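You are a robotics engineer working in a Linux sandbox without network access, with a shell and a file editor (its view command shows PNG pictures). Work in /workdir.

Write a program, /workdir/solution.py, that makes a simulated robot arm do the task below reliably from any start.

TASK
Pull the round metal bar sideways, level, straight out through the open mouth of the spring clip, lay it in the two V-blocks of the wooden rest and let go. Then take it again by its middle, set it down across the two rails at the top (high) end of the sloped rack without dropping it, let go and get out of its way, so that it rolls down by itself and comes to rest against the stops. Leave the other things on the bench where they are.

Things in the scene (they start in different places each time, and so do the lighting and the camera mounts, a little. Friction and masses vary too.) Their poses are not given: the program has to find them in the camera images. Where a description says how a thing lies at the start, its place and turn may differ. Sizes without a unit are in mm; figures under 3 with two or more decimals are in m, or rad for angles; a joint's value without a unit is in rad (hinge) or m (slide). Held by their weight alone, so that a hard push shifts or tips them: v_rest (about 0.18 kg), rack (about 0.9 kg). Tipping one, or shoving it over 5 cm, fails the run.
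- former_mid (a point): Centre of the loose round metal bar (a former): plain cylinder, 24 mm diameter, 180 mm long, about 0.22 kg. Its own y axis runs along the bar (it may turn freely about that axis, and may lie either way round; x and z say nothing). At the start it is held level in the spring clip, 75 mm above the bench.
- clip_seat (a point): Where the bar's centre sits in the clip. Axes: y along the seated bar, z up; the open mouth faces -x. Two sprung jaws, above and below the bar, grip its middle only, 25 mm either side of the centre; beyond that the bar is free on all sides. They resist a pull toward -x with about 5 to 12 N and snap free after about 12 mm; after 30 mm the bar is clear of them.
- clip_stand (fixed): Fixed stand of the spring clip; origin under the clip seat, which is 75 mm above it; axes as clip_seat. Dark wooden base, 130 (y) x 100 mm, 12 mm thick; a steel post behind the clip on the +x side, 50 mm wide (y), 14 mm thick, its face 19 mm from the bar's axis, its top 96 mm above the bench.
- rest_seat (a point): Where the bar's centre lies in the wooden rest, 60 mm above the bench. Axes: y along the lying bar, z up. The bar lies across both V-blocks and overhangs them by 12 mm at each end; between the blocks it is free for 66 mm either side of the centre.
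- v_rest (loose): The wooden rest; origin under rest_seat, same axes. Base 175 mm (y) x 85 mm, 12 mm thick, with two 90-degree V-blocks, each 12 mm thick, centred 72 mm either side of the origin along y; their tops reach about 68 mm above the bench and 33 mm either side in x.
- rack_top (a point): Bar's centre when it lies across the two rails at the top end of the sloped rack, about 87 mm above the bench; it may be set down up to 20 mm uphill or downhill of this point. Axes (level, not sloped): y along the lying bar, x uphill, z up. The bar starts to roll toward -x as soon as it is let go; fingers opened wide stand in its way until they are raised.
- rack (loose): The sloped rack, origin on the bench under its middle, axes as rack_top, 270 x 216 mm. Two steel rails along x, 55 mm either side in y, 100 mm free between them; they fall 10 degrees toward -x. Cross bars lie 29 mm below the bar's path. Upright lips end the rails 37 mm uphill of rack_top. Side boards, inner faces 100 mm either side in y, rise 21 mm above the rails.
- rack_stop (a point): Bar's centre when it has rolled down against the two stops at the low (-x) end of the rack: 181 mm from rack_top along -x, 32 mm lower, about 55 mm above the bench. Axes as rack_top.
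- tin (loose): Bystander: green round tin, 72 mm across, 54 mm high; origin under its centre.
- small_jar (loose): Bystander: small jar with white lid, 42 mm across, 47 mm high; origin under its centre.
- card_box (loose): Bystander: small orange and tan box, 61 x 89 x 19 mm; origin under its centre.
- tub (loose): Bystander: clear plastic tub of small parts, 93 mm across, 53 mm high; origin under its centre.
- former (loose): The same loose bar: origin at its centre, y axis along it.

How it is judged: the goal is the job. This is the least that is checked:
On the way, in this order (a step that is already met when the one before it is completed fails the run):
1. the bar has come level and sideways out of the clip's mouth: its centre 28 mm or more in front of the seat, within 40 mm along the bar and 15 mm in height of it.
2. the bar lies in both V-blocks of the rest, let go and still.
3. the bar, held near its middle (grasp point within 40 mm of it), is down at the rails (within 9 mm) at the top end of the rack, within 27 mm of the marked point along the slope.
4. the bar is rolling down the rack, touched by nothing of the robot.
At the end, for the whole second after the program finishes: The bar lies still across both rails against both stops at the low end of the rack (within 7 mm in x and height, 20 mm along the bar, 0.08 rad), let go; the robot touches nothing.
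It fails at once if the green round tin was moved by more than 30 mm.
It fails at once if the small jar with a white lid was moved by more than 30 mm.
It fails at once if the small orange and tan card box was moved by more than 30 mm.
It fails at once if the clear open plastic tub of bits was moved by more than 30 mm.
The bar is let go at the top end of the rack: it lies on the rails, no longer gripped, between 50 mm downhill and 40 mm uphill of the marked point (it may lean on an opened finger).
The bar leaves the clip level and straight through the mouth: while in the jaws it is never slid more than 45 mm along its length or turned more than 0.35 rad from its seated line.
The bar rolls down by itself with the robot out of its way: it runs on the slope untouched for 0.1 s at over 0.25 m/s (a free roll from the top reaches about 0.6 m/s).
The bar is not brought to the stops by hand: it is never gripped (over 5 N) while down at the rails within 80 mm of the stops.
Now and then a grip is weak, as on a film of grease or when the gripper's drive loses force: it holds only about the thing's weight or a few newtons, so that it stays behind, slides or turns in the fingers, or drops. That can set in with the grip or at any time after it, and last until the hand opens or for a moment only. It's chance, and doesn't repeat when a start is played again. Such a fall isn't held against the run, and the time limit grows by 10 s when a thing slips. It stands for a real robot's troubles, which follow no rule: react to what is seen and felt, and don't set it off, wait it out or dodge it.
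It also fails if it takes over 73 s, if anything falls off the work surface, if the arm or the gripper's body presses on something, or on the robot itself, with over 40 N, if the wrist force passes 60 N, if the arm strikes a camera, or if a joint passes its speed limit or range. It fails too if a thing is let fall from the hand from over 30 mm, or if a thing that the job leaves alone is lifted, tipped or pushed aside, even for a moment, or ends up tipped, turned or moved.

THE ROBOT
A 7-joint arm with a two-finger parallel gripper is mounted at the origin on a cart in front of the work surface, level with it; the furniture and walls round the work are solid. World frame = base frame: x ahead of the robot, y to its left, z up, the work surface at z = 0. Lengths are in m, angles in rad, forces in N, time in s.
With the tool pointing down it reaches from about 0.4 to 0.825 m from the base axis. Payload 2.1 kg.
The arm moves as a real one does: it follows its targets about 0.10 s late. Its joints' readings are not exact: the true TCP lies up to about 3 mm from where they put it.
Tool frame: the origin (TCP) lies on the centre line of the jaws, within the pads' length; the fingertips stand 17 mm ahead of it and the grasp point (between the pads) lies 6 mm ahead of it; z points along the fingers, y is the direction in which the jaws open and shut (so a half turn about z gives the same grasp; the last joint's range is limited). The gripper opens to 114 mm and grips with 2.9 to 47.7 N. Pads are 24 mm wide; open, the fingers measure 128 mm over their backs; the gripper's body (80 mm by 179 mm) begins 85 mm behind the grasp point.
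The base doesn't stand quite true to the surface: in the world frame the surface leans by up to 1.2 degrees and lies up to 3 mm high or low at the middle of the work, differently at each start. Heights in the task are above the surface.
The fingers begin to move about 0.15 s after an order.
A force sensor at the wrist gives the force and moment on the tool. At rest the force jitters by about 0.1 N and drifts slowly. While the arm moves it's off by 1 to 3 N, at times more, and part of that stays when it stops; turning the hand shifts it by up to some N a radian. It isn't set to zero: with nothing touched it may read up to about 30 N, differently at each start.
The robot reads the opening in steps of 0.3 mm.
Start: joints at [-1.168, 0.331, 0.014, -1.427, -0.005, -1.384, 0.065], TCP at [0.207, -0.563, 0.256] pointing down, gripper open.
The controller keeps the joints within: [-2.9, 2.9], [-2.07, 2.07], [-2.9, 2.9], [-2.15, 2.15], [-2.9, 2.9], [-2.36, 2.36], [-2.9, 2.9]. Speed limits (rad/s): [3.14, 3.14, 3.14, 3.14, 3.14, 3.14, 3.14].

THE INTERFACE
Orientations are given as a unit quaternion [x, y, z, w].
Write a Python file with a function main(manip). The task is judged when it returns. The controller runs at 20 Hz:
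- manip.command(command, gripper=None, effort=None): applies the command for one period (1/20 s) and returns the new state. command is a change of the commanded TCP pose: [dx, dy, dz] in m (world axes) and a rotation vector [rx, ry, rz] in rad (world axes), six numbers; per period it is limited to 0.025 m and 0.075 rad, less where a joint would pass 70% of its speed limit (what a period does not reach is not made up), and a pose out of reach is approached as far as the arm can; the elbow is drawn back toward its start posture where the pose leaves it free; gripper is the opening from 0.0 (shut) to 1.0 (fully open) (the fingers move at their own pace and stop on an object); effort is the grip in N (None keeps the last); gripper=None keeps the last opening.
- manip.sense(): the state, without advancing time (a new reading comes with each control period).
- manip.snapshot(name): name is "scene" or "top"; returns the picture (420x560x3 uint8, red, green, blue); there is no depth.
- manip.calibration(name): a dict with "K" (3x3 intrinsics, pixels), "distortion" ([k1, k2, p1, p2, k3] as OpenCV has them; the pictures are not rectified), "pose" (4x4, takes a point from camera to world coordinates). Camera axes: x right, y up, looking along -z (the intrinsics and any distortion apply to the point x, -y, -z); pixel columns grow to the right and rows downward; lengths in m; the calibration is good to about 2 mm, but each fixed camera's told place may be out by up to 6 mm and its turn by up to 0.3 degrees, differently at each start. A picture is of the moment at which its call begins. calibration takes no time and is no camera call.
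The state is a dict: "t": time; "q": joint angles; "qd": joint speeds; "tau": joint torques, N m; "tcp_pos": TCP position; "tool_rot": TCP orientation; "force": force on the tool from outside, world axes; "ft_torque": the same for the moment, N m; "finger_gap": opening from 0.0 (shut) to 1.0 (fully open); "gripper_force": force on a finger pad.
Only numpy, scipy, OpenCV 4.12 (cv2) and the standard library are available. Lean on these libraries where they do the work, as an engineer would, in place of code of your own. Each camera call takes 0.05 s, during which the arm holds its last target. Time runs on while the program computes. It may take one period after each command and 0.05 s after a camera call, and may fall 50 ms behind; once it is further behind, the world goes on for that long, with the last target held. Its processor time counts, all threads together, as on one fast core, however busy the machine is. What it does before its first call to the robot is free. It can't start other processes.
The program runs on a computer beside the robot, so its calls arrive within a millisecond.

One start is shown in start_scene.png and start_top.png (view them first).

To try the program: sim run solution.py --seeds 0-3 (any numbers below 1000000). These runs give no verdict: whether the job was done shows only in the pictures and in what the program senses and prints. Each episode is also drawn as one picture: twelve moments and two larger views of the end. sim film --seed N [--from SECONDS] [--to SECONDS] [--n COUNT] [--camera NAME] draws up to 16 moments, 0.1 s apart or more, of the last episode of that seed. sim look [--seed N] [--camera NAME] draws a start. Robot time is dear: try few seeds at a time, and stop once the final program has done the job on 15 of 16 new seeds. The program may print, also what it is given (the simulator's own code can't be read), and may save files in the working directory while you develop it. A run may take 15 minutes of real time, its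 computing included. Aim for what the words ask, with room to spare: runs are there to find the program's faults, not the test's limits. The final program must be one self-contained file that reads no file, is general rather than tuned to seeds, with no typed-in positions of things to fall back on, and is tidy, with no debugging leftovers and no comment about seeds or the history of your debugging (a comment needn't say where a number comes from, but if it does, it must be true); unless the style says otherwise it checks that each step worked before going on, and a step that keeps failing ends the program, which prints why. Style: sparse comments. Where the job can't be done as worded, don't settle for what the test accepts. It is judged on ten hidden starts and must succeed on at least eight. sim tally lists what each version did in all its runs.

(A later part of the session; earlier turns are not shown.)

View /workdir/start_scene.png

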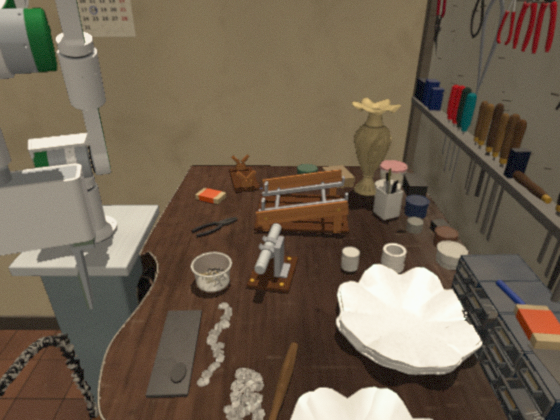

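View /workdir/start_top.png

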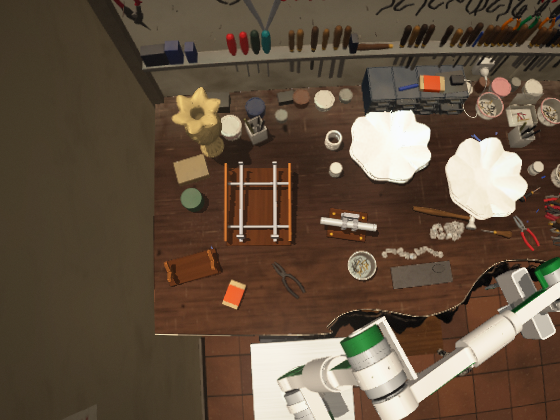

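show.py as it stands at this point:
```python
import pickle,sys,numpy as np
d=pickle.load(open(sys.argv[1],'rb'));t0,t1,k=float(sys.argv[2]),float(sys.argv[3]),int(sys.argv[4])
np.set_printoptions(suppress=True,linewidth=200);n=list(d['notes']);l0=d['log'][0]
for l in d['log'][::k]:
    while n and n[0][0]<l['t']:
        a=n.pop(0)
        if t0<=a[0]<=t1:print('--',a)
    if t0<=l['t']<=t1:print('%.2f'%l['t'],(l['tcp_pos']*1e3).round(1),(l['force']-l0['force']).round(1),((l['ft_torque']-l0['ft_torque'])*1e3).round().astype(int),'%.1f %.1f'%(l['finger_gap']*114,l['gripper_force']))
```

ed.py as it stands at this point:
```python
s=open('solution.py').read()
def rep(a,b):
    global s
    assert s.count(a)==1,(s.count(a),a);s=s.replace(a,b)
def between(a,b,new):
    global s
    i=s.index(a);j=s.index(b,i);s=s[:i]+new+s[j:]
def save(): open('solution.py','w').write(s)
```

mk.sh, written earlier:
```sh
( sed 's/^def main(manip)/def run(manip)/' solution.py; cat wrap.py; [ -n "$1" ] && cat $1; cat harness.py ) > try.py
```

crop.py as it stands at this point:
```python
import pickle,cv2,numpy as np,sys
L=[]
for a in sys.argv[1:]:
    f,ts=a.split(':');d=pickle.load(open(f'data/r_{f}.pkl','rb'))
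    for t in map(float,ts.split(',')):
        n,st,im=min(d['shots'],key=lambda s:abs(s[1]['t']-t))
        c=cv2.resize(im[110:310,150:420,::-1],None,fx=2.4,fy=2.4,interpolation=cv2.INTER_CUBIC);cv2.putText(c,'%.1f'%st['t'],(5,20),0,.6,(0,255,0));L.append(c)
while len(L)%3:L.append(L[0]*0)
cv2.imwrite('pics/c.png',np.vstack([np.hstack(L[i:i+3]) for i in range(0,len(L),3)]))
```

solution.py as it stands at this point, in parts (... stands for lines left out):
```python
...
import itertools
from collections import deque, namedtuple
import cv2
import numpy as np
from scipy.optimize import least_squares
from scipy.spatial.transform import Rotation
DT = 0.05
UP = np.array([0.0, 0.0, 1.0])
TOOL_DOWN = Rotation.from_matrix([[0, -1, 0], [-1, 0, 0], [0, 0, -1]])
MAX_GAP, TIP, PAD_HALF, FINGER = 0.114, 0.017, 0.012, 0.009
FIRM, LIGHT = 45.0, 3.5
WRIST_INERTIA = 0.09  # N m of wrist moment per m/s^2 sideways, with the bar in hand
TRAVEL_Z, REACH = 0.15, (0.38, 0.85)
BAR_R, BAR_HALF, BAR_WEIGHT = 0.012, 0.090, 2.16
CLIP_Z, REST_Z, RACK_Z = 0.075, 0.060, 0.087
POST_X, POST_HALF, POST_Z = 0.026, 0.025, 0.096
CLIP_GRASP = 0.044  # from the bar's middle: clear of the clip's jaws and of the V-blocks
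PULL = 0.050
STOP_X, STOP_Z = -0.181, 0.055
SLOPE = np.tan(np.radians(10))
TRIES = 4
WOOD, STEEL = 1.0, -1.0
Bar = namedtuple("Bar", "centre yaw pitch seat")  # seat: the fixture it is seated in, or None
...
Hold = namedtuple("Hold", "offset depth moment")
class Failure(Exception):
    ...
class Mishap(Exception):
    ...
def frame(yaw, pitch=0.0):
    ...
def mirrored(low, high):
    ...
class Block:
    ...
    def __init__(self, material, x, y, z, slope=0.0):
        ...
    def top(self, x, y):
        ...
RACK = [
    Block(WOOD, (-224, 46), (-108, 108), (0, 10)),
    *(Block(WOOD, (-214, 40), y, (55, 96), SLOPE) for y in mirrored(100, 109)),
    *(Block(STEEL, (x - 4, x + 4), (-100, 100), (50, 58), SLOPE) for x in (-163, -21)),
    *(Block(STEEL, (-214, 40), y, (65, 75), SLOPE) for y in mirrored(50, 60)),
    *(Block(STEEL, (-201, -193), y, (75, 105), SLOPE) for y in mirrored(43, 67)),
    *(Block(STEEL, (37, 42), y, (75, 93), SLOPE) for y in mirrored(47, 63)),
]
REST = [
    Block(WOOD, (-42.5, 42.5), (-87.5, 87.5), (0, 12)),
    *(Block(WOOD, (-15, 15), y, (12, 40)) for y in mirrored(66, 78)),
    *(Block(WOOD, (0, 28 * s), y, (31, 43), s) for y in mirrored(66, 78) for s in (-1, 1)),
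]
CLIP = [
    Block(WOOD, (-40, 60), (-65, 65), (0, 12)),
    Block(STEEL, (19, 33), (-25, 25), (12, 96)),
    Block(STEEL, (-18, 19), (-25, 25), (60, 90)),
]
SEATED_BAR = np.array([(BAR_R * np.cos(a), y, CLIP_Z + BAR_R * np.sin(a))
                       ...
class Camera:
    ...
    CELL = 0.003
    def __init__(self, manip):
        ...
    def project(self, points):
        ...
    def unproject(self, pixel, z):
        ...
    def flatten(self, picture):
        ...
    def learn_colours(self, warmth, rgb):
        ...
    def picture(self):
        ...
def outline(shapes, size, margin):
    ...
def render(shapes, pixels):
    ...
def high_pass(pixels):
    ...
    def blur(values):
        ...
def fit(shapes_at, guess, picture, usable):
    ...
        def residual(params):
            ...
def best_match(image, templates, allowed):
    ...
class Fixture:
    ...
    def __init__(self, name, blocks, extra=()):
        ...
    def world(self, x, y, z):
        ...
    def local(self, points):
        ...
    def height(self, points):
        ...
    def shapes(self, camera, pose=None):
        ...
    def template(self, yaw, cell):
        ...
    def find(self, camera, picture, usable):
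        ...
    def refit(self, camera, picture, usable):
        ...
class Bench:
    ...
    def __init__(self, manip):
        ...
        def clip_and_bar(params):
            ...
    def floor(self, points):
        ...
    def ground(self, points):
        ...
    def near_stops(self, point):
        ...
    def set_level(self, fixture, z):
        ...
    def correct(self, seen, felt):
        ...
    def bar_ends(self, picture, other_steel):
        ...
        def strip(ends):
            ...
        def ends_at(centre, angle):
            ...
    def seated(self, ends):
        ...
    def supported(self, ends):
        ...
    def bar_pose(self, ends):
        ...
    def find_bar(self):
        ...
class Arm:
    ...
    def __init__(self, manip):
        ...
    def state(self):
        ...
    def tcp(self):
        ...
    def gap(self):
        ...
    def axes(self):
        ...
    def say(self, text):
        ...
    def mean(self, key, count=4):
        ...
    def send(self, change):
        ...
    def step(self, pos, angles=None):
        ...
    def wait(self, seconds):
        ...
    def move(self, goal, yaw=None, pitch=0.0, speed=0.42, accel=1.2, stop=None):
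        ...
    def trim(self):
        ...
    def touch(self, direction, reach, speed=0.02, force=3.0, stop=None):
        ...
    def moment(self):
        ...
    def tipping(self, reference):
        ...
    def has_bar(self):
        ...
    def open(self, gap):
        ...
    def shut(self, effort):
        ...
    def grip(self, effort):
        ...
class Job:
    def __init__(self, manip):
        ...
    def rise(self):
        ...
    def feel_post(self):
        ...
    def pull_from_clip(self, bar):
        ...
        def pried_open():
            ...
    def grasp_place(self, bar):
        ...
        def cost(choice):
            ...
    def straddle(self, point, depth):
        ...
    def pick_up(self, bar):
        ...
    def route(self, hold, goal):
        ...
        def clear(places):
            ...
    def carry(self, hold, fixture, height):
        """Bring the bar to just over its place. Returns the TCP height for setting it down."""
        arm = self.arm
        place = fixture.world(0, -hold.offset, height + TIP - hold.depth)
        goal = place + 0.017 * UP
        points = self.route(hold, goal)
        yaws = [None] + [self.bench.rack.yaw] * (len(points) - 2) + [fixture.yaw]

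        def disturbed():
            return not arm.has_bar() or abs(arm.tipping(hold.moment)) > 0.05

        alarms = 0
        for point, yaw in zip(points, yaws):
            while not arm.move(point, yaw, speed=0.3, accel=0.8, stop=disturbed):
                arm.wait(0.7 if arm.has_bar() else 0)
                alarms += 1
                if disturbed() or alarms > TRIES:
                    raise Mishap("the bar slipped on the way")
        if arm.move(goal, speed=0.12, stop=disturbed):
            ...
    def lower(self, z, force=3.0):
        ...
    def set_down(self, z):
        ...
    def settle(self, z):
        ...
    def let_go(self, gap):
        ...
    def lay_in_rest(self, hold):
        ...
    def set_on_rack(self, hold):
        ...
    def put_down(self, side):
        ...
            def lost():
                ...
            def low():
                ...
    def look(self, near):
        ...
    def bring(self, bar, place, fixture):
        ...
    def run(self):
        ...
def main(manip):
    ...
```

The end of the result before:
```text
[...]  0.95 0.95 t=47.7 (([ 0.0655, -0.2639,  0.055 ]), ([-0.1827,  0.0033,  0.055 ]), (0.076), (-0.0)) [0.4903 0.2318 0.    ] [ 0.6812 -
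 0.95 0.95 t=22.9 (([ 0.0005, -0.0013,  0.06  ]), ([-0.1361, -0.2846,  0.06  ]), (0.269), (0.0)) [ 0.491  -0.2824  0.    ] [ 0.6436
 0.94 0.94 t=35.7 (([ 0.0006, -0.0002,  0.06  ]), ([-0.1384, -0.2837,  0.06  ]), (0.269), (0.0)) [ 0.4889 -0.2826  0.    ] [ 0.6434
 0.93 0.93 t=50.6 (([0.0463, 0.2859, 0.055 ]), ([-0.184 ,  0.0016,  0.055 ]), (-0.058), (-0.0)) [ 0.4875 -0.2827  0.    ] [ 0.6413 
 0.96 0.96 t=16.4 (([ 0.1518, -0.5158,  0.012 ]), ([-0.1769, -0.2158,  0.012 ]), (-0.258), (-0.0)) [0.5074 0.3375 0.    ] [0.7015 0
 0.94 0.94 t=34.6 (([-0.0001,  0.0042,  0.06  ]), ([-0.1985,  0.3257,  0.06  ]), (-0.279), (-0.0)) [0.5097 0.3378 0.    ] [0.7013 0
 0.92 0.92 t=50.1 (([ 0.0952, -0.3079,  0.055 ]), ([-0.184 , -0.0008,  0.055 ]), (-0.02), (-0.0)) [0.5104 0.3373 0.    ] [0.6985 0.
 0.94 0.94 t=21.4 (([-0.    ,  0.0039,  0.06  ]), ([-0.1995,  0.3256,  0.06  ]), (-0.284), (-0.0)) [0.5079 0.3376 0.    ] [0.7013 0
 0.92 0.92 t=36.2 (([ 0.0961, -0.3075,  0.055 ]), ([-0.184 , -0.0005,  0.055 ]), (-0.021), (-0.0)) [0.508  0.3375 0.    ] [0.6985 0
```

```bash
cd /workdir; sh mk.sh; for s in 1001 173 287; do sim run try.py --seeds $s > o$s & done; wait; cat o1001 o173 o287; rm o1001 o173 o287
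```

```text
seed 1001: ran (37.63 s, 1.62 s of it while the program computed)
  peaks (forces smoothed over 0.04 s; joint_speed as a share of its limit): {'wrist_N': 12.52, 'joint_speed': 0.38}
  printed:
       [7.0] correct (array([-0.001 ,  0.0056, -0.0038]), array([ 0.6014, -0.2842,  0.096 ]))
       [7.0] set_level ('clip with the bar', -0.0038)
       [10.7] correct (array([0.0038, 0.0007, 0.    ]), array([ 0.5748, -0.283 ,  0.0712]))
       [11.8] pull_from_clip [-0.0464  0.015 ]
       [18.0] lower 0.0014
       [18.6] lower 0.001
       [19.5] set_level ('rest', 0.001)
       [21.5] look ('rest', array([0.0009, 0.0029, 0.06  ]), 'rack', array([-0.2906,  0.2845,  0.0625]), array([-0.288, -0.   ]), array([-0.2852, -0.132 ]))
     21.0 s: the bar lies in place in the rest
       [27.0] pick_up [-0.     0.017]
       [32.5] lower -0.0028
       [33.2] lower -0.0031
       [36.3] look ('rest', array([ 0.15  , -0.2598,  0.0525]), 'rack', array([-0.1823,  0.0004,  0.055 ]), array([-0.1355, -0.    ]), array([-0.2997, -0.1352]))
     35.8 s: the bar lies in place in the rack
    data/r_21726625.pkl
seed 1001 drawn, picture: /workdir/pics/film_38_1001.png
1 run
seed 173: ran (39.63 s, 1.63 s of it while the program computed)
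  peaks (forces smoothed over 0.04 s; joint_speed as a share of its limit): {'wrist_N': 11.05, 'joint_speed': 0.41}
  printed:
       [9.0] correct (array([0.0003, 0.0029, 0.0033]), array([0.4785, 0.3518, 0.096 ]))
       [9.0] set_level ('clip with the bar', 0.0033)
       [12.1] correct (array([ 0.002 , -0.0002,  0.    ]), array([0.453 , 0.3577, 0.0783]))
       [13.2] pull_from_clip [0.0444 0.015 ]
       [20.0] lower 0.0007
       [20.7] lower 0.0004
       [21.6] set_level ('rest', 0.0004)
       [23.6] look ('rest', array([-0.0017,  0.0003,  0.06  ]), 'rack', array([-0.1361, -0.233 ,  0.0589]), array([-0.1561, -0.    ]), array([-0.1599, -0.0016]))
     23.2 s: the bar lies in place in the rest
       [29.2] pick_up [-0.      0.0162]
       [34.7] lower -0.001
       [35.3] lower -0.0014
       [38.3] look ('rest', array([-0.0865,  0.2235,  0.0561]), 'rack', array([-0.183 ,  0.0026,  0.055 ]), array([-0.0027, -0.    ]), array([-0.165 , -0.0018]))
     37.9 s: the bar lies in place in the rack
    data/r_21724136.pkl
seed 173 drawn, picture: /workdir/pics/film_39_173.png
1 run
seed 287: ran (57.63 s, 2.48 s of it while the program computed)
  peaks (forces smoothed over 0.04 s; joint_speed as a share of its limit): {'wrist_N': 11.04, 'joint_speed': 0.36}
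  printed:
       [9.5] correct (array([-0.0013,  0.0062,  0.0015]), array([0.4919, 0.2987, 0.096 ]))
       [9.5] set_level ('clip with the bar', 0.0015)
       [13.1] correct (array([-0.0018, -0.0004,  0.    ]), array([0.4651, 0.2996, 0.0765]))
       [14.2] pull_from_clip [0.0457 0.015 ]
     21.2 s: the bar slipped on the way
       [26.4] look ('rest', array([-0.1108, -0.0182,  0.0135]), 'rack', array([-0.208 , -0.2939,  0.0135]), array([ 0.0648, -0.0165]), array([0.1252, 0.091 ]))
     25.7 s: the bar is at [ 0.481 -0.27   0.013] and has to be taken again
     31.5 s: weak grip, 20.0 N
       [33.5] pick_up [-0.      0.0167]
       [37.8] lower 0.002
       [38.4] lower 0.0017
       [39.3] set_level ('rest', 0.0017)
       [41.4] look ('rest', array([-0.0005,  0.0001,  0.06  ]), 'rack', array([-0.1003, -0.2717,  0.0601]), array([0.1111, 0.    ]), array([0.1106, 0.0895]))
     40.9 s: the bar lies in place in the rest
       [47.1] pick_up [-0.      0.0163]
       [52.7] lower 0.0033
       [53.4] lower 0.0028
       [56.3] look ('rest', array([-0.0785,  0.2723,  0.0549]), 'rack', array([-0.1832,  0.0006,  0.055 ]), array([0.0936, 0.    ]), array([0.101, 0.09 ]))
     55.8 s: the bar lies in place in the rack
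    data/r_21753962.pkl
seed 287 drawn, picture: /workdir/pics/film_37_287.png
1 run
```

```bash
cd /workdir; python3 show.py data/r_21753962.pkl 17.5 24 2; sim tally | tail -3
```

```text
17.54 [ 506.7 -270.3  117.2] [-1.5  1.4 -2.5] [ 2 64 26] 23.5 44.2
17.64 [ 508.3 -268.2  116.6] [-0.7  1.7 -1.9] [89  3 17] 23.5 44.2
17.74 [ 508.4 -269.1  116.2] [-1.1  1.3 -1.6] [-20  43  18] 23.5 44.2
17.84 [ 508.5 -269.8  116.3] [-0.6  2.  -2.2] [-11  34   8] 23.5 44.2
17.94 [ 508.8 -270.4  117.2] [-0.5  1.7 -2.3] [ 9 31 23] 23.5 44.2
18.04 [ 508.3 -270.5  117.4] [-0.8  1.7 -2.5] [14 46 16] 23.5 44.2
18.14 [ 508.  -270.8  117.4] [-0.5  1.9 -2.5] [53 53 33] 23.5 44.2
18.24 [ 506.9 -273.4  117. ] [-0.6  1.9 -2.9] [ 7 48 20] 23.5 44.2
18.34 [ 506.3 -276.5  117.4] [-1.   1.5 -3. ] [-25  54  19] 23.5 44.2
18.44 [ 506.4 -277.8  117.4] [-0.8  1.7 -2.6] [-6 40 18] 23.5 44.2
18.54 [ 507.  -277.4  117.1] [-0.3  2.3 -3. ] [-1 42 15] 23.5 44.2
18.64 [ 508.1 -276.1  116.8] [-1.2  1.2 -2.8] [-19  68  14] 23.5 44.2
18.74 [ 509.  -275.1  116.5] [-1.1  1.5 -2.4] [16 56 17] 23.5 44.2
18.84 [ 508.9 -275.9  116.4] [-0.7  1.1 -2.2] [ 3 59 15] 23.5 44.2
18.94 [ 509.1 -276.3  117. ] [-0.9  1.7 -2. ] [17 40 25] 23.5 44.2
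19.04 [ 509.4 -276.7  117.7] [-0.7  1.6 -2.7] [18 43 19] 23.5 44.2
19.14 [ 509.1 -277.8  117.5] [-0.1  2.1 -2.5] [53 28 14] 23.5 44.2
19.24 [ 508.  -282.5  118.3] [-1.4  1.9 -2.6] [-16  93  20] 23.5 44.2
19.34 [ 508.6 -287.1  118.6] [-0.8  2.3 -2.4] [ 2 55 18] 23.5 44.2
19.44 [ 508.4 -287.9  118.2] [-1.4  1.8 -2. ] [-6 68 19] 23.5 44.2
19.54 [ 509.6 -286.3  117.9] [-1.   1.5 -2.3] [-25  59  18] 23.5 44.2
19.64 [ 510.8 -284.6  117.6] [-1.2  1.7 -2.6] [11 58 23] 23.5 44.2
19.74 [ 510.6 -285.4  117.5] [-0.9  1.7 -2.8] [-3 64 19] 23.5 44.2
19.84 [ 510.6 -285.8  117.3] [-1.   1.7 -2.2] [16 71 21] 23.5 44.2
19.94 [ 510.7 -286.1  117.2] [-0.7  1.3 -2.7] [ 4 67 18] 23.5 44.2
20.04 [ 510.8 -286.4  117. ] [-0.9  1.5 -2.8] [ 4 68 23] 23.5 44.2
20.14 [ 510.4 -287.2  116.9] [-0.6  2.2 -2.9] [29 29 12] 23.5 44.2
20.24 [ 509.3 -288.9  116.9] [-1.1  2.1 -2.5] [22 66 24] 23.5 44.2
20.34 [ 511.2 -289.8  117.4] [-2.7  2.5 -1.9] [ 53 256  42] 23.5 44.3
20.44 [ 524.1 -290.6  117.1] [ 0.7  1.2 -1.6] [ -9 -14  18] 23.5 44.2
20.54 [ 530.8 -286.7  116.9] [-0.5  3.8 -2.4] [172  -7  21] 23.5 44.2
20.64 [ 531.1 -286.8  116.7] [-1.   1.1 -2.4] [-40 101  20] 23.5 44.2
20.74 [ 531.5 -286.2  116.6] [-0.7  1.7 -2.2] [26 60 20] 23.5 44.2
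20.84 [ 531.5 -286.4  116.5] [-1.   1.8 -2.4] [21 68 21] 23.5 44.2
20.94 [ 531.5 -286.8  116.4] [-0.7  1.8 -2.1] [30 48 22] 23.5 44.2
21.04 [ 531.4 -287.2  116.3] [-1.2  2.1 -2.4] [33 56 25] 23.5 44.2
21.14 [ 531.4 -287.5  116.2] [-1.1  1.9 -2.2] [24 61 22] 23.5 44.2
-- (21.1917, 'put_down')
21.24 [ 531.5 -287.7  116.1] [-0.9  2.3 -2.4] [28 55 33] 23.5 44.2
21.34 [ 531.5 -287.3  116. ] [-0.9  1.6 -2.2] [ 6 67 20] 23.5 44.2
21.44 [ 531.9 -286.1  115.9] [-0.6  1.8 -2.3] [33 34 20] 23.5 44.2
21.54 [ 532.1 -286.1  116.2] [-0.7  1.7 -2.6] [16 39 20] 23.5 44.2
21.64 [ 532.2 -286.4  116.3] [-0.9  2.4 -2.6] [50 79 25] 23.5 44.2
21.74 [ 533.4 -288.7  115.8] [-0.3  0.8 -2.4] [-28  18   3] 23.5 44.2
21.84 [ 534.  -290.9  112.8] [-0.9  1.3 -2.8] [ 5 58 18] 23.5 44.2
21.94 [ 534.6 -292.9  108.9] [-0.7  1.  -1.4] [17 76 15] 23.5 44.2
22.04 [ 534.8 -294.7  104.8] [-1.   1.8 -2.1] [24 56 25] 23.5 44.2
22.14 [ 534.4 -296.2  100.3] [-0.8  1.3 -2.7] [21 60 21] 23.5 44.2
22.24 [ 534.1 -297.8   96.1] [-0.4  1.5 -2.9] [13 69 27] 23.5 44.2
22.34 [ 534.1 -299.4   92.3] [-1.3  2.  -2.4] [24 59 27] 23.5 44.2
22.44 [ 534.1 -301.1   88.5] [-1.2  1.9 -2.6] [26 45 30] 23.5 44.2
22.54 [ 534.1 -302.9   84.9] [-0.7  1.6 -2.1] [ 1 60 11] 23.5 44.2
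22.64 [ 534.2 -304.6   81.2] [-1.   2.3 -2.3] [25 55 19] 23.5 44.2
22.74 [ 534.1 -306.    78.3] [-0.9  2.6  4.9] [234 -44  17] 23.5 46.9
22.84 [ 532.2 -306.5   76.7] [-1.   2.6 -2.1] [175 130  36] 23.8 3.6
22.94 [ 532.  -307.5   76.8] [-2.3  0.5 -1.5] [-82 146  73] 24.1 3.5
23.04 [ 532.9 -306.    76.6] [-1.6  2.1 -1.8] [150 104  23] 24.1 3.5
23.14 [ 534.2 -306.2   76.3] [-1.7  2.7  0.4] [247 164  50] 24.1 4.3
23.24 [ 535.2 -307.5   75.7] [-1.8  3.1  9.8] [521 135 114] 24.1 7.9
23.34 [ 535.4 -307.8   75.7] [-1.1  2.3  6.6] [191  -9  67] 24.1 6.3
-- (23.3917, 'let_go')
23.44 [ 535.1 -307.7   75.7] [-1.1  1.1  1.4] [-34 110  29] 24.1 4.6
23.54 [ 534.9 -307.6   75.7] [-0.7  1.4 -1. ] [ 33 107  39] 24.1 3.7
23.64 [ 533.4 -307.1   75.9] [-1.   1.3  0.4] [ 63 129 -11] 32.4 0.3
23.74 [ 535.2 -306.2   76.2] [-1.   1.8 -0.9] [113  35  11] 39.1 0.0
23.84 [ 537.3 -304.4   77.1] [-0.5  1.6 -1. ] [180  34  12] 39.9 0.0
23.94 [ 537.6 -305.2   86.1] [ 0.1  0.6 -2.1] [107  71  23] 39.9 0.0
version 18, solution.py: 4 runs, on seeds 1000-1003; peak wrist force 14 N, highest fall 0 mm, largest shift of a thing to be left alone 0 mm
version 19, try.py: 3 runs, on seeds 173,287,1001; peak wrist force 12 N, highest fall 18 mm, largest shift of a thing to be left alone 0 mm
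The program as it stands hasn't run.
```

```bash
cd /workdir; python3 show.py data/r_21753962.pkl 12 17.6 2; python3 show.py data/r_21753962.pkl 24.2 25 3
```

```text
12.04 [474.6 257.2  79.3] [-0.4  0.5  0.2] [52 18  6] 31.0 0.0
12.14 [473.7 256.6  79.2] [-1.3 -0.2  0.3] [ 0 54 34] 25.0 1.4
12.24 [473.4 256.6  79.2] [-1.5  0.7 -0.1] [-32 247  38] 24.7 3.4
12.34 [473.5 256.7  79.2] [-1.7 -0.1  0.3] [-136  286   66] 24.7 3.5
12.44 [473.6 256.8  79.2] [-2.  -0.3 -0.1] [-210  369   90] 24.7 3.5
12.54 [473.3 257.1  79. ] [-1.1  0.   0.4] [-130  215   54] 24.7 3.4
12.64 [472.9 257.4  79.4] [-0.2  1.  -0.4] [-12   7  12] 24.4 3.4
12.74 [472.4 257.5  79.7] [ 0.2  1.2 -0.1] [ 26 -22   6] 24.4 3.4
12.84 [472.5 257.6  79.8] [-0.1  0.8 -0.4] [ 15 -16  10] 24.4 3.4
12.94 [471.9 257.6  79.5] [-0.3  1.4 -2. ] [12  8 13] 23.5 44.2
13.04 [472.  257.6  79.5] [-0.2  1.2 -2.2] [19 18  8] 23.5 44.2
13.14 [472.1 257.6  79.5] [-0.2  1.3 -2.1] [10 18 16] 23.5 44.2
-- (13.1417, 'correct')
13.24 [471.9 257.4  79.6] [ 0.8  1.4 -1.9] [  42 -141  -35] 23.5 44.2
13.34 [470.7 256.2  80.2] [ 4.2  3.6 -4.8] [ 326 -894 -209] 23.5 44.1
13.44 [461.3 251.8  80.1] [ 1.6  1.5 -3.8] [ -62 -217  -17] 23.5 44.2
13.54 [444.6 250.3  78.8] [ 0.3  0.6 -2.9] [-10  63  16] 23.5 44.2
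13.64 [436.6 251.2  79.7] [ 1.2  1.2 -1.8] [ 68 -73  13] 23.5 44.2
13.74 [425.7 247.6  80. ] [-0.4  1.4 -2. ] [-45  73   9] 23.5 44.2
13.84 [421.8 246.6  79.9] [-0.1  0.9 -2.1] [-54  16  12] 23.5 44.2
13.94 [421.7 246.5  80. ] [-0.3  0.8 -2.3] [-37   7   2] 23.5 44.2
14.04 [422.  246.4  80. ] [-0.2  0.8 -2. ] [-38  -7   9] 23.5 44.2
14.14 [422.1 246.3  80.1] [-0.2  1.3 -2.3] [-33  -1   9] 23.5 44.2
14.24 [422.1 246.2  80.1] [-0.3  0.9 -2.4] [-31   3  10] 23.5 44.2
-- (14.2417, 'carry')
14.34 [422.1 246.2  80.1] [-0.2  1.3 -2.5] [-15  -9   4] 23.5 44.2
14.44 [421.  245.6  82.6] [ 0.5  1.  -4.1] [-30  -1  10] 23.5 44.2
14.54 [420.2 245.   91.9] [ 0.6 -0.6 -3.8] [-72  10  11] 23.5 44.2
14.64 [421.5 246.1 103.6] [-1.3  0.5 -2. ] [-13  25  13] 23.5 44.2
14.74 [422.2 246.5 112.5] [-0.2 -0.2 -3. ] [-40   3   5] 23.5 44.2
14.84 [422.4 246.5 115.6] [-0.6  1.3 -2.1] [-15   5  12] 23.5 44.2
14.94 [422.7 245.2 116.1] [-0.6  1.3 -1.8] [-2 17 13] 23.5 44.2
15.04 [424.7 241.2 117.1] [-1.2  2.6 -2.1] [25 35 19] 23.5 44.2
15.14 [427.5 233.4 117. ] [-1.3  1.  -1.5] [ 42 -15  10] 23.5 44.2
15.24 [428.3 220.7 116.6] [-0.8  2.7 -2.6] [14 11  9] 23.5 44.2
15.34 [429.4 205.  116.3] [ 0.1  1.4 -1.7] [-9 20 12] 23.5 44.2
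15.44 [431.5 187.2 116.3] [ 0.2  1.1 -4. ] [-19  19  11] 23.5 44.2
15.54 [434.8 167.6 116.4] [ 0.3  1.  -1.8] [13 40 19] 23.5 44.2
15.64 [438.4 145.6 116.5] [-1.4  0.5 -1.7] [ 5 26 13] 23.5 44.2
15.74 [442.4 121.7 116.6] [-0.8  1.4 -2.6] [ 4  8 15] 23.5 44.2
15.84 [446.6  96.  116.7] [-2.7  2.1 -0.9] [-21  34  12] 23.5 44.2
15.94 [451.4  69.  117.2] [-0.2  1.2 -2.4] [ 6 14 17] 23.5 44.2
16.04 [455.1  40.5 116.7] [-2.  -0.5 -1.2] [-14  42  23] 23.5 44.2
16.14 [458.5  11.5 116.8] [-0.5  1.9 -2.8] [-9 47 25] 23.5 44.2
16.24 [463.3 -17.7 116.9] [-1.   1.4 -2.8] [-10  38  11] 23.5 44.2
16.34 [469.1 -47.1 117. ] [-0.1  1.9 -3.7] [ 6 59 23] 23.5 44.2
16.44 [474.4 -76.2 117.2] [ 1.8  0.  -3. ] [11 25 19] 23.5 44.2
16.54 [ 479.  -104.7  117.2] [-0.1  1.5 -1.4] [-10  12  10] 23.5 44.2
16.64 [ 483.5 -132.2  117.4] [-0.3  2.5 -2.6] [-3 43 22] 23.5 44.2
16.74 [ 487.6 -158.5  117.5] [-0.5  2.  -3.6] [10 58 16] 23.5 44.2
16.84 [ 491.  -184.3  117.8] [-2.7  0.7  0.4] [-18  46  26] 23.5 44.2
16.94 [ 494.2 -207.7  117.9] [-1.   0.6 -2.8] [-8 49 18] 23.5 44.2
17.04 [ 497.  -228.8  118. ] [-0.2  1.9 -1.1] [-19  54  20] 23.5 44.2
17.14 [ 499.6 -246.9  118.1] [-0.4  1.4 -2.3] [ 3 48 22] 23.5 44.2
17.24 [ 502.  -261.9  118.1] [-2.9  3.2 -2.6] [-27  44  25] 23.5 44.2
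17.34 [ 503.8 -270.8  118. ] [-1.2  1.7 -2.3] [-62  78  33] 23.5 44.2
17.44 [ 505.4 -271.8  117.7] [-1.2  1.7 -2.7] [-7 52 24] 23.5 44.2
17.54 [ 506.7 -270.3  117.2] [-1.5  1.4 -2.5] [ 2 64 26] 23.5 44.2
-- (24.2417, 'look')
24.34 [ 538.4 -305.8  151.4] [-0.8  1.2  0.7] [96 43 18] 39.9 0.0
24.49 [ 533.9 -298.5  154.1] [-0.1  1.9 -0.4] [ 70 105  17] 39.9 0.0
24.64 [ 531.2 -264.8  157.2] [-1.  -0.5 -2.4] [40 83 18] 39.9 0.0
24.79 [ 528.2 -213.2  162.8] [-0.6  0.5 -0.9] [100  51  16] 39.9 0.0
24.94 [ 522.  -155.4  169.7] [-0.8  1.3  1.2] [94 78 20] 39.9 0.0
```

```bash
cd /workdir; python3 - <<'E'
from ed import *
rep('''        def disturbed():
            return not arm.has_bar() or abs(arm.tipping(hold.moment)) > 0.05
''','''        def disturbed():
            if not arm.has_bar() or abs(arm.tipping(hold.moment)) > 0.05:
                return True
            hold.moment[:] += 0.06 * (arm.moment() - hold.moment)  # follows the sensor's drift
            return False
''')
save()
import pickle,glob,numpy as np
for f in sorted(glob.glob('data/r_*'))[1:]:
    d=pickle.load(open(f,'rb'));L=d['log'];N=d['notes'];t=np.array([l['t'] for l in L]);p=np.array([l['tcp_pos'] for l in L]);M=np.array([l['ft_torque'] for l in L])
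    mom=lambda i:M[i-5:i+1].mean(0)+.09*np.cross((p[i]-p[i-1]-p[i-6]+p[i-7])/(6*.05**2),[0,0,1])
    out=[]
    for k,(t0,n) in enumerate(N[:-1]):
        if n=='carry':
            i0,i1=np.searchsorted(t,[t0-.01,N[k+1][0]-.01]);ref=mom(i0);mx=0
            for i in range(i0,i1):
                e=mom(i)-ref;mx=max(mx,abs(e[0]))
                if abs(e[0])<.05:ref=ref+.06*e
            out.append('%s max %.3f end %.3f |'%(N[k+1][1],mx,e[0]))
    print(f[7:],*out)
E
```

```text
18621288.pkl lower max 0.015 end 0.000 | lower max 0.019 end 0.001 |
18629530.pkl lower max 0.016 end -0.000 | put_down max 0.124 end 0.002 |
18641547.pkl lower max 0.017 end 0.000 | lower max 0.045 end 0.001 | put_down max 0.598 end -0.598 | lower max 0.009 end 0.002 |
18854980.pkl lower max 0.016 end 0.000 | lower max 0.014 end -0.007 |
18858359.pkl lower max 0.019 end 0.001 | lower max 0.032 end -0.001 |
18858754.pkl lower max 0.016 end -0.003 | lower max 0.019 end -0.001 |
18859921.pkl lower max 0.017 end -0.010 | lower max 0.021 end 0.005 |
19000755.pkl
19104949.pkl put_down max 0.286 end 0.286 | lower max 0.022 end 0.001 | lower max 0.035 end 0.009 |
19203140.pkl lower max 0.032 end -0.011 | put_down max 0.018 end 0.018 |
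19367956.pkl lower max 0.015 end 0.000 | lower max 0.024 end 0.002 |
19450290.pkl lower max 0.032 end -0.016 | put_down max 0.033 end 0.024 | lower max 0.007 end -0.003 |
19548486.pkl put_down max 0.044 end 0.032 | lower max 0.019 end -0.001 | lower max 0.024 end -0.004 |
19549477.pkl put_down max 0.263 end 0.263 | lower max 0.022 end 0.002 | lower max 0.021 end 0.003 |
19555649.pkl put_down max 0.210 end -0.069 | lower max 0.013 end 0.010 | lower max 0.032 end 0.001 |
19557391.pkl lower max 0.037 end 0.021 | lower max 0.011 end -0.006 | lower max 0.020 end 0.001 |
19969049.pkl lower max 0.020 end -0.003 | lower max 0.024 end 0.004 |
20050284.pkl lower max 0.017 end -0.000 | lower max 0.026 end 0.003 |
21724136.pkl lower max 0.015 end -0.003 | lower max 0.033 end -0.006 |
21726625.pkl lower max 0.021 end -0.000 | lower max 0.037 end 0.001 |
21753962.pkl put_down max 0.050 end 0.013 | lower max 0.031 end -0.015 | lower max 0.028 end 0.005 |
```

```bash
cd /workdir; awk 'length>100' solution.py; sim run solution.py --seeds 2000-2007; sim tally | tail -1
```

```text
seed 2000: ran (36.73 s, 1.78 s of it while the program computed)
  peaks (forces smoothed over 0.04 s; joint_speed as a share of its limit): {'wrist_N': 10.44, 'joint_speed': 0.41}
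  printed:
     20.4 s: the bar lies in place in the rest
     34.9 s: the bar lies in place in the rack
seed 2001: ran (38.08 s, 1.62 s of it while the program computed)
  peaks (forces smoothed over 0.04 s; joint_speed as a share of its limit): {'wrist_N': 10.55, 'joint_speed': 0.34}
  printed:
     21.9 s: the bar lies in place in the rest
     36.3 s: the bar lies in place in the rack
seed 2002: ran (39.83 s, 2.08 s of it while the program computed)
  peaks (forces smoothed over 0.04 s; joint_speed as a share of its limit): {'wrist_N': 10.87, 'joint_speed': 0.41}
  printed:
     22.9 s: the bar lies in place in the rest
     38.0 s: the bar lies in place in the rack
seed 2003: ran (40.78 s, 2.38 s of it while the program computed)
  peaks (forces smoothed over 0.04 s; joint_speed as a share of its limit): {'wrist_N': 10.08, 'joint_speed': 0.34}
  printed:
     23.7 s: the bar lies in place in the rest
     39.0 s: the bar lies in place in the rack
seed 2004: ran (40.11 s, 1.71 s of it while the program computed)
  peaks (forces smoothed over 0.04 s; joint_speed as a share of its limit): {'wrist_N': 10.5, 'joint_speed': 0.35}
  printed:
     23.3 s: the bar lies in place in the rest
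     38.3 s: the bar lies in place in the rack
seed 2005: ran (36.92 s, 1.87 s of it while the program computed)
  peaks (forces smoothed over 0.04 s; joint_speed as a share of its limit): {'wrist_N': 9.78, 'joint_speed': 0.29}
  printed:
     21.3 s: the bar lies in place in the rest
     35.1 s: the bar lies in place in the rack
seed 2006: ran (38.71 s, 2.01 s of it while the program computed)
  peaks (forces smoothed over 0.04 s; joint_speed as a share of its limit): {'wrist_N': 10.99, 'joint_speed': 0.36}
  printed:
     11.3 s: weak grip, 7.3 N
     22.6 s: the bar lies in place in the rest
     36.7 s: the bar lies in place in the rack
seed 2007: ran (38.41 s, 1.86 s of it while the program computed)
  peaks (forces smoothed over 0.04 s; joint_speed as a share of its limit): {'wrist_N': 10.1, 'joint_speed': 0.4}
  printed:
     21.9 s: the bar lies in place in the rest
     36.6 s: the bar lies in place in the rack
seed 2000 drawn, picture: /workdir/pics/film_47_2000.png
seed 2001 drawn, picture: /workdir/pics/film_47_2001.png
seed 2002 drawn, picture: /workdir/pics/film_47_2002.png
seed 2003 drawn, picture: /workdir/pics/film_47_2003.png
seed 2004 drawn, picture: /workdir/pics/film_47_2004.png
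seed 2005 drawn, picture: /workdir/pics/film_47_2005.png
seed 2006 drawn, picture: /workdir/pics/film_47_2006.png
seed 2007 drawn, picture: /workdir/pics/film_47_2007.png
8 run
version 20, solution.py as it stands: 8 runs, on seeds 2000-2007; peak wrist force 11 N, highest fall 0 mm, largest shift of a thing to be left alone 0 mm
```

```bash
cd /workdir; sim run solution.py --seeds 2008-2015; sim tally | tail -1
python3 - <<'E'
import cv2,glob,numpy as np
L=[]
for s in range(2000,2016):
    im=cv2.imread(sorted(glob.glob(f'pics/film_*_{s}.png'))[-1]);c=cv2.resize(im[795:1005,160:440],None,fx=1.7,fy=1.7,interpolation=cv2.INTER_CUBIC);cv2.putText(c,str(s),(5,20),0,.6,(0,255,0));L.append(c)
cv2.imwrite('pics/c.png',np.vstack([np.hstack(L[i:i+4]) for i in range(0,16,4)]))
E
sim film --seed 2005 --from 30.6 --to 33.6 --n 16
```

View /workdir/pics/c.png

```text
seed 2008: ran (39.78 s, 1.83 s of it while the program computed)
  peaks (forces smoothed over 0.04 s; joint_speed as a share of its limit): {'wrist_N': 10.48, 'joint_speed': 0.44}
  printed:
     23.2 s: the bar lies in place in the rest
     38.0 s: the bar lies in place in the rack
seed 2009: ran (52.56 s, 2.26 s of it while the program computed)
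  peaks (forces smoothed over 0.04 s; joint_speed as a share of its limit): {'wrist_N': 11.55, 'joint_speed': 0.38}
  printed:
     22.8 s: the bar lies in place in the rest
     32.2 s: the bar slipped on the way
     36.9 s: the bar is at [0.487 0.024 0.056] and has to be taken again
     50.6 s: the bar lies in place in the rack
seed 2010: ran (40.28 s, 2.52 s of it while the program computed)
  peaks (forces smoothed over 0.04 s; joint_speed as a share of its limit): {'wrist_N': 10.33, 'joint_speed': 0.4}
  printed:
     22.7 s: the bar lies in place in the rest
     38.4 s: the bar lies in place in the rack
seed 2011: ran (38.78 s, 1.68 s of it while the program computed)
  peaks (forces smoothed over 0.04 s; joint_speed as a share of its limit): {'wrist_N': 10.32, 'joint_speed': 0.42}
  printed:
     23.1 s: the bar lies in place in the rest
     37.0 s: the bar lies in place in the rack
seed 2012: stopped at 15.82 s: the arm or the gripper's body pressed on something with over 40 N (arm wrist1 on wall_x0_c0) (15.82 s, 1.08 s of it while the program computed)
  peaks (forces smoothed over 0.04 s; joint_speed as a share of its limit): {'wrist_N': 5.25, 'joint_speed': 0.53}
seed 2013: ran (38.34 s, 1.69 s of it while the program computed)
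  peaks (forces smoothed over 0.04 s; joint_speed as a share of its limit): {'wrist_N': 12.72, 'joint_speed': 0.39}
  printed:
     22.5 s: the bar lies in place in the rest
     36.5 s: the bar lies in place in the rack
seed 2014: ran (38.61 s, 1.96 s of it while the program computed)
  peaks (forces smoothed over 0.04 s; joint_speed as a share of its limit): {'wrist_N': 9.38, 'joint_speed': 0.36}
  printed:
     21.6 s: the bar lies in place in the rest
     36.8 s: the bar lies in place in the rack
seed 2015: ran (40.18 s, 1.98 s of it while the program computed)
  peaks (forces smoothed over 0.04 s; joint_speed as a share of its limit): {'wrist_N': 11.15, 'joint_speed': 0.39}
  printed:
     23.6 s: the bar lies in place in the rest
     38.2 s: the bar lies in place in the rack
seed 2008 drawn, picture: /workdir/pics/film_55_2008.png
seed 2009 drawn, picture: /workdir/pics/film_55_2009.png
seed 2010 drawn, picture: /workdir/pics/film_55_2010.png
seed 2011 drawn, picture: /workdir/pics/film_55_2011.png
seed 2012 drawn, picture: /workdir/pics/film_55_2012.png
seed 2013 drawn, picture: /workdir/pics/film_55_2013.png
seed 2014 drawn, picture: /workdir/pics/film_55_2014.png
seed 2015 drawn, picture: /workdir/pics/film_55_2015.png
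8 run
version 20, solution.py as it stands: 16 runs, on seeds 2000-2015; peak wrist force 13 N, highest fall 0 mm, largest shift of a thing to be left alone 0 mm
picture: /workdir/pics/part_2_2005.png
```

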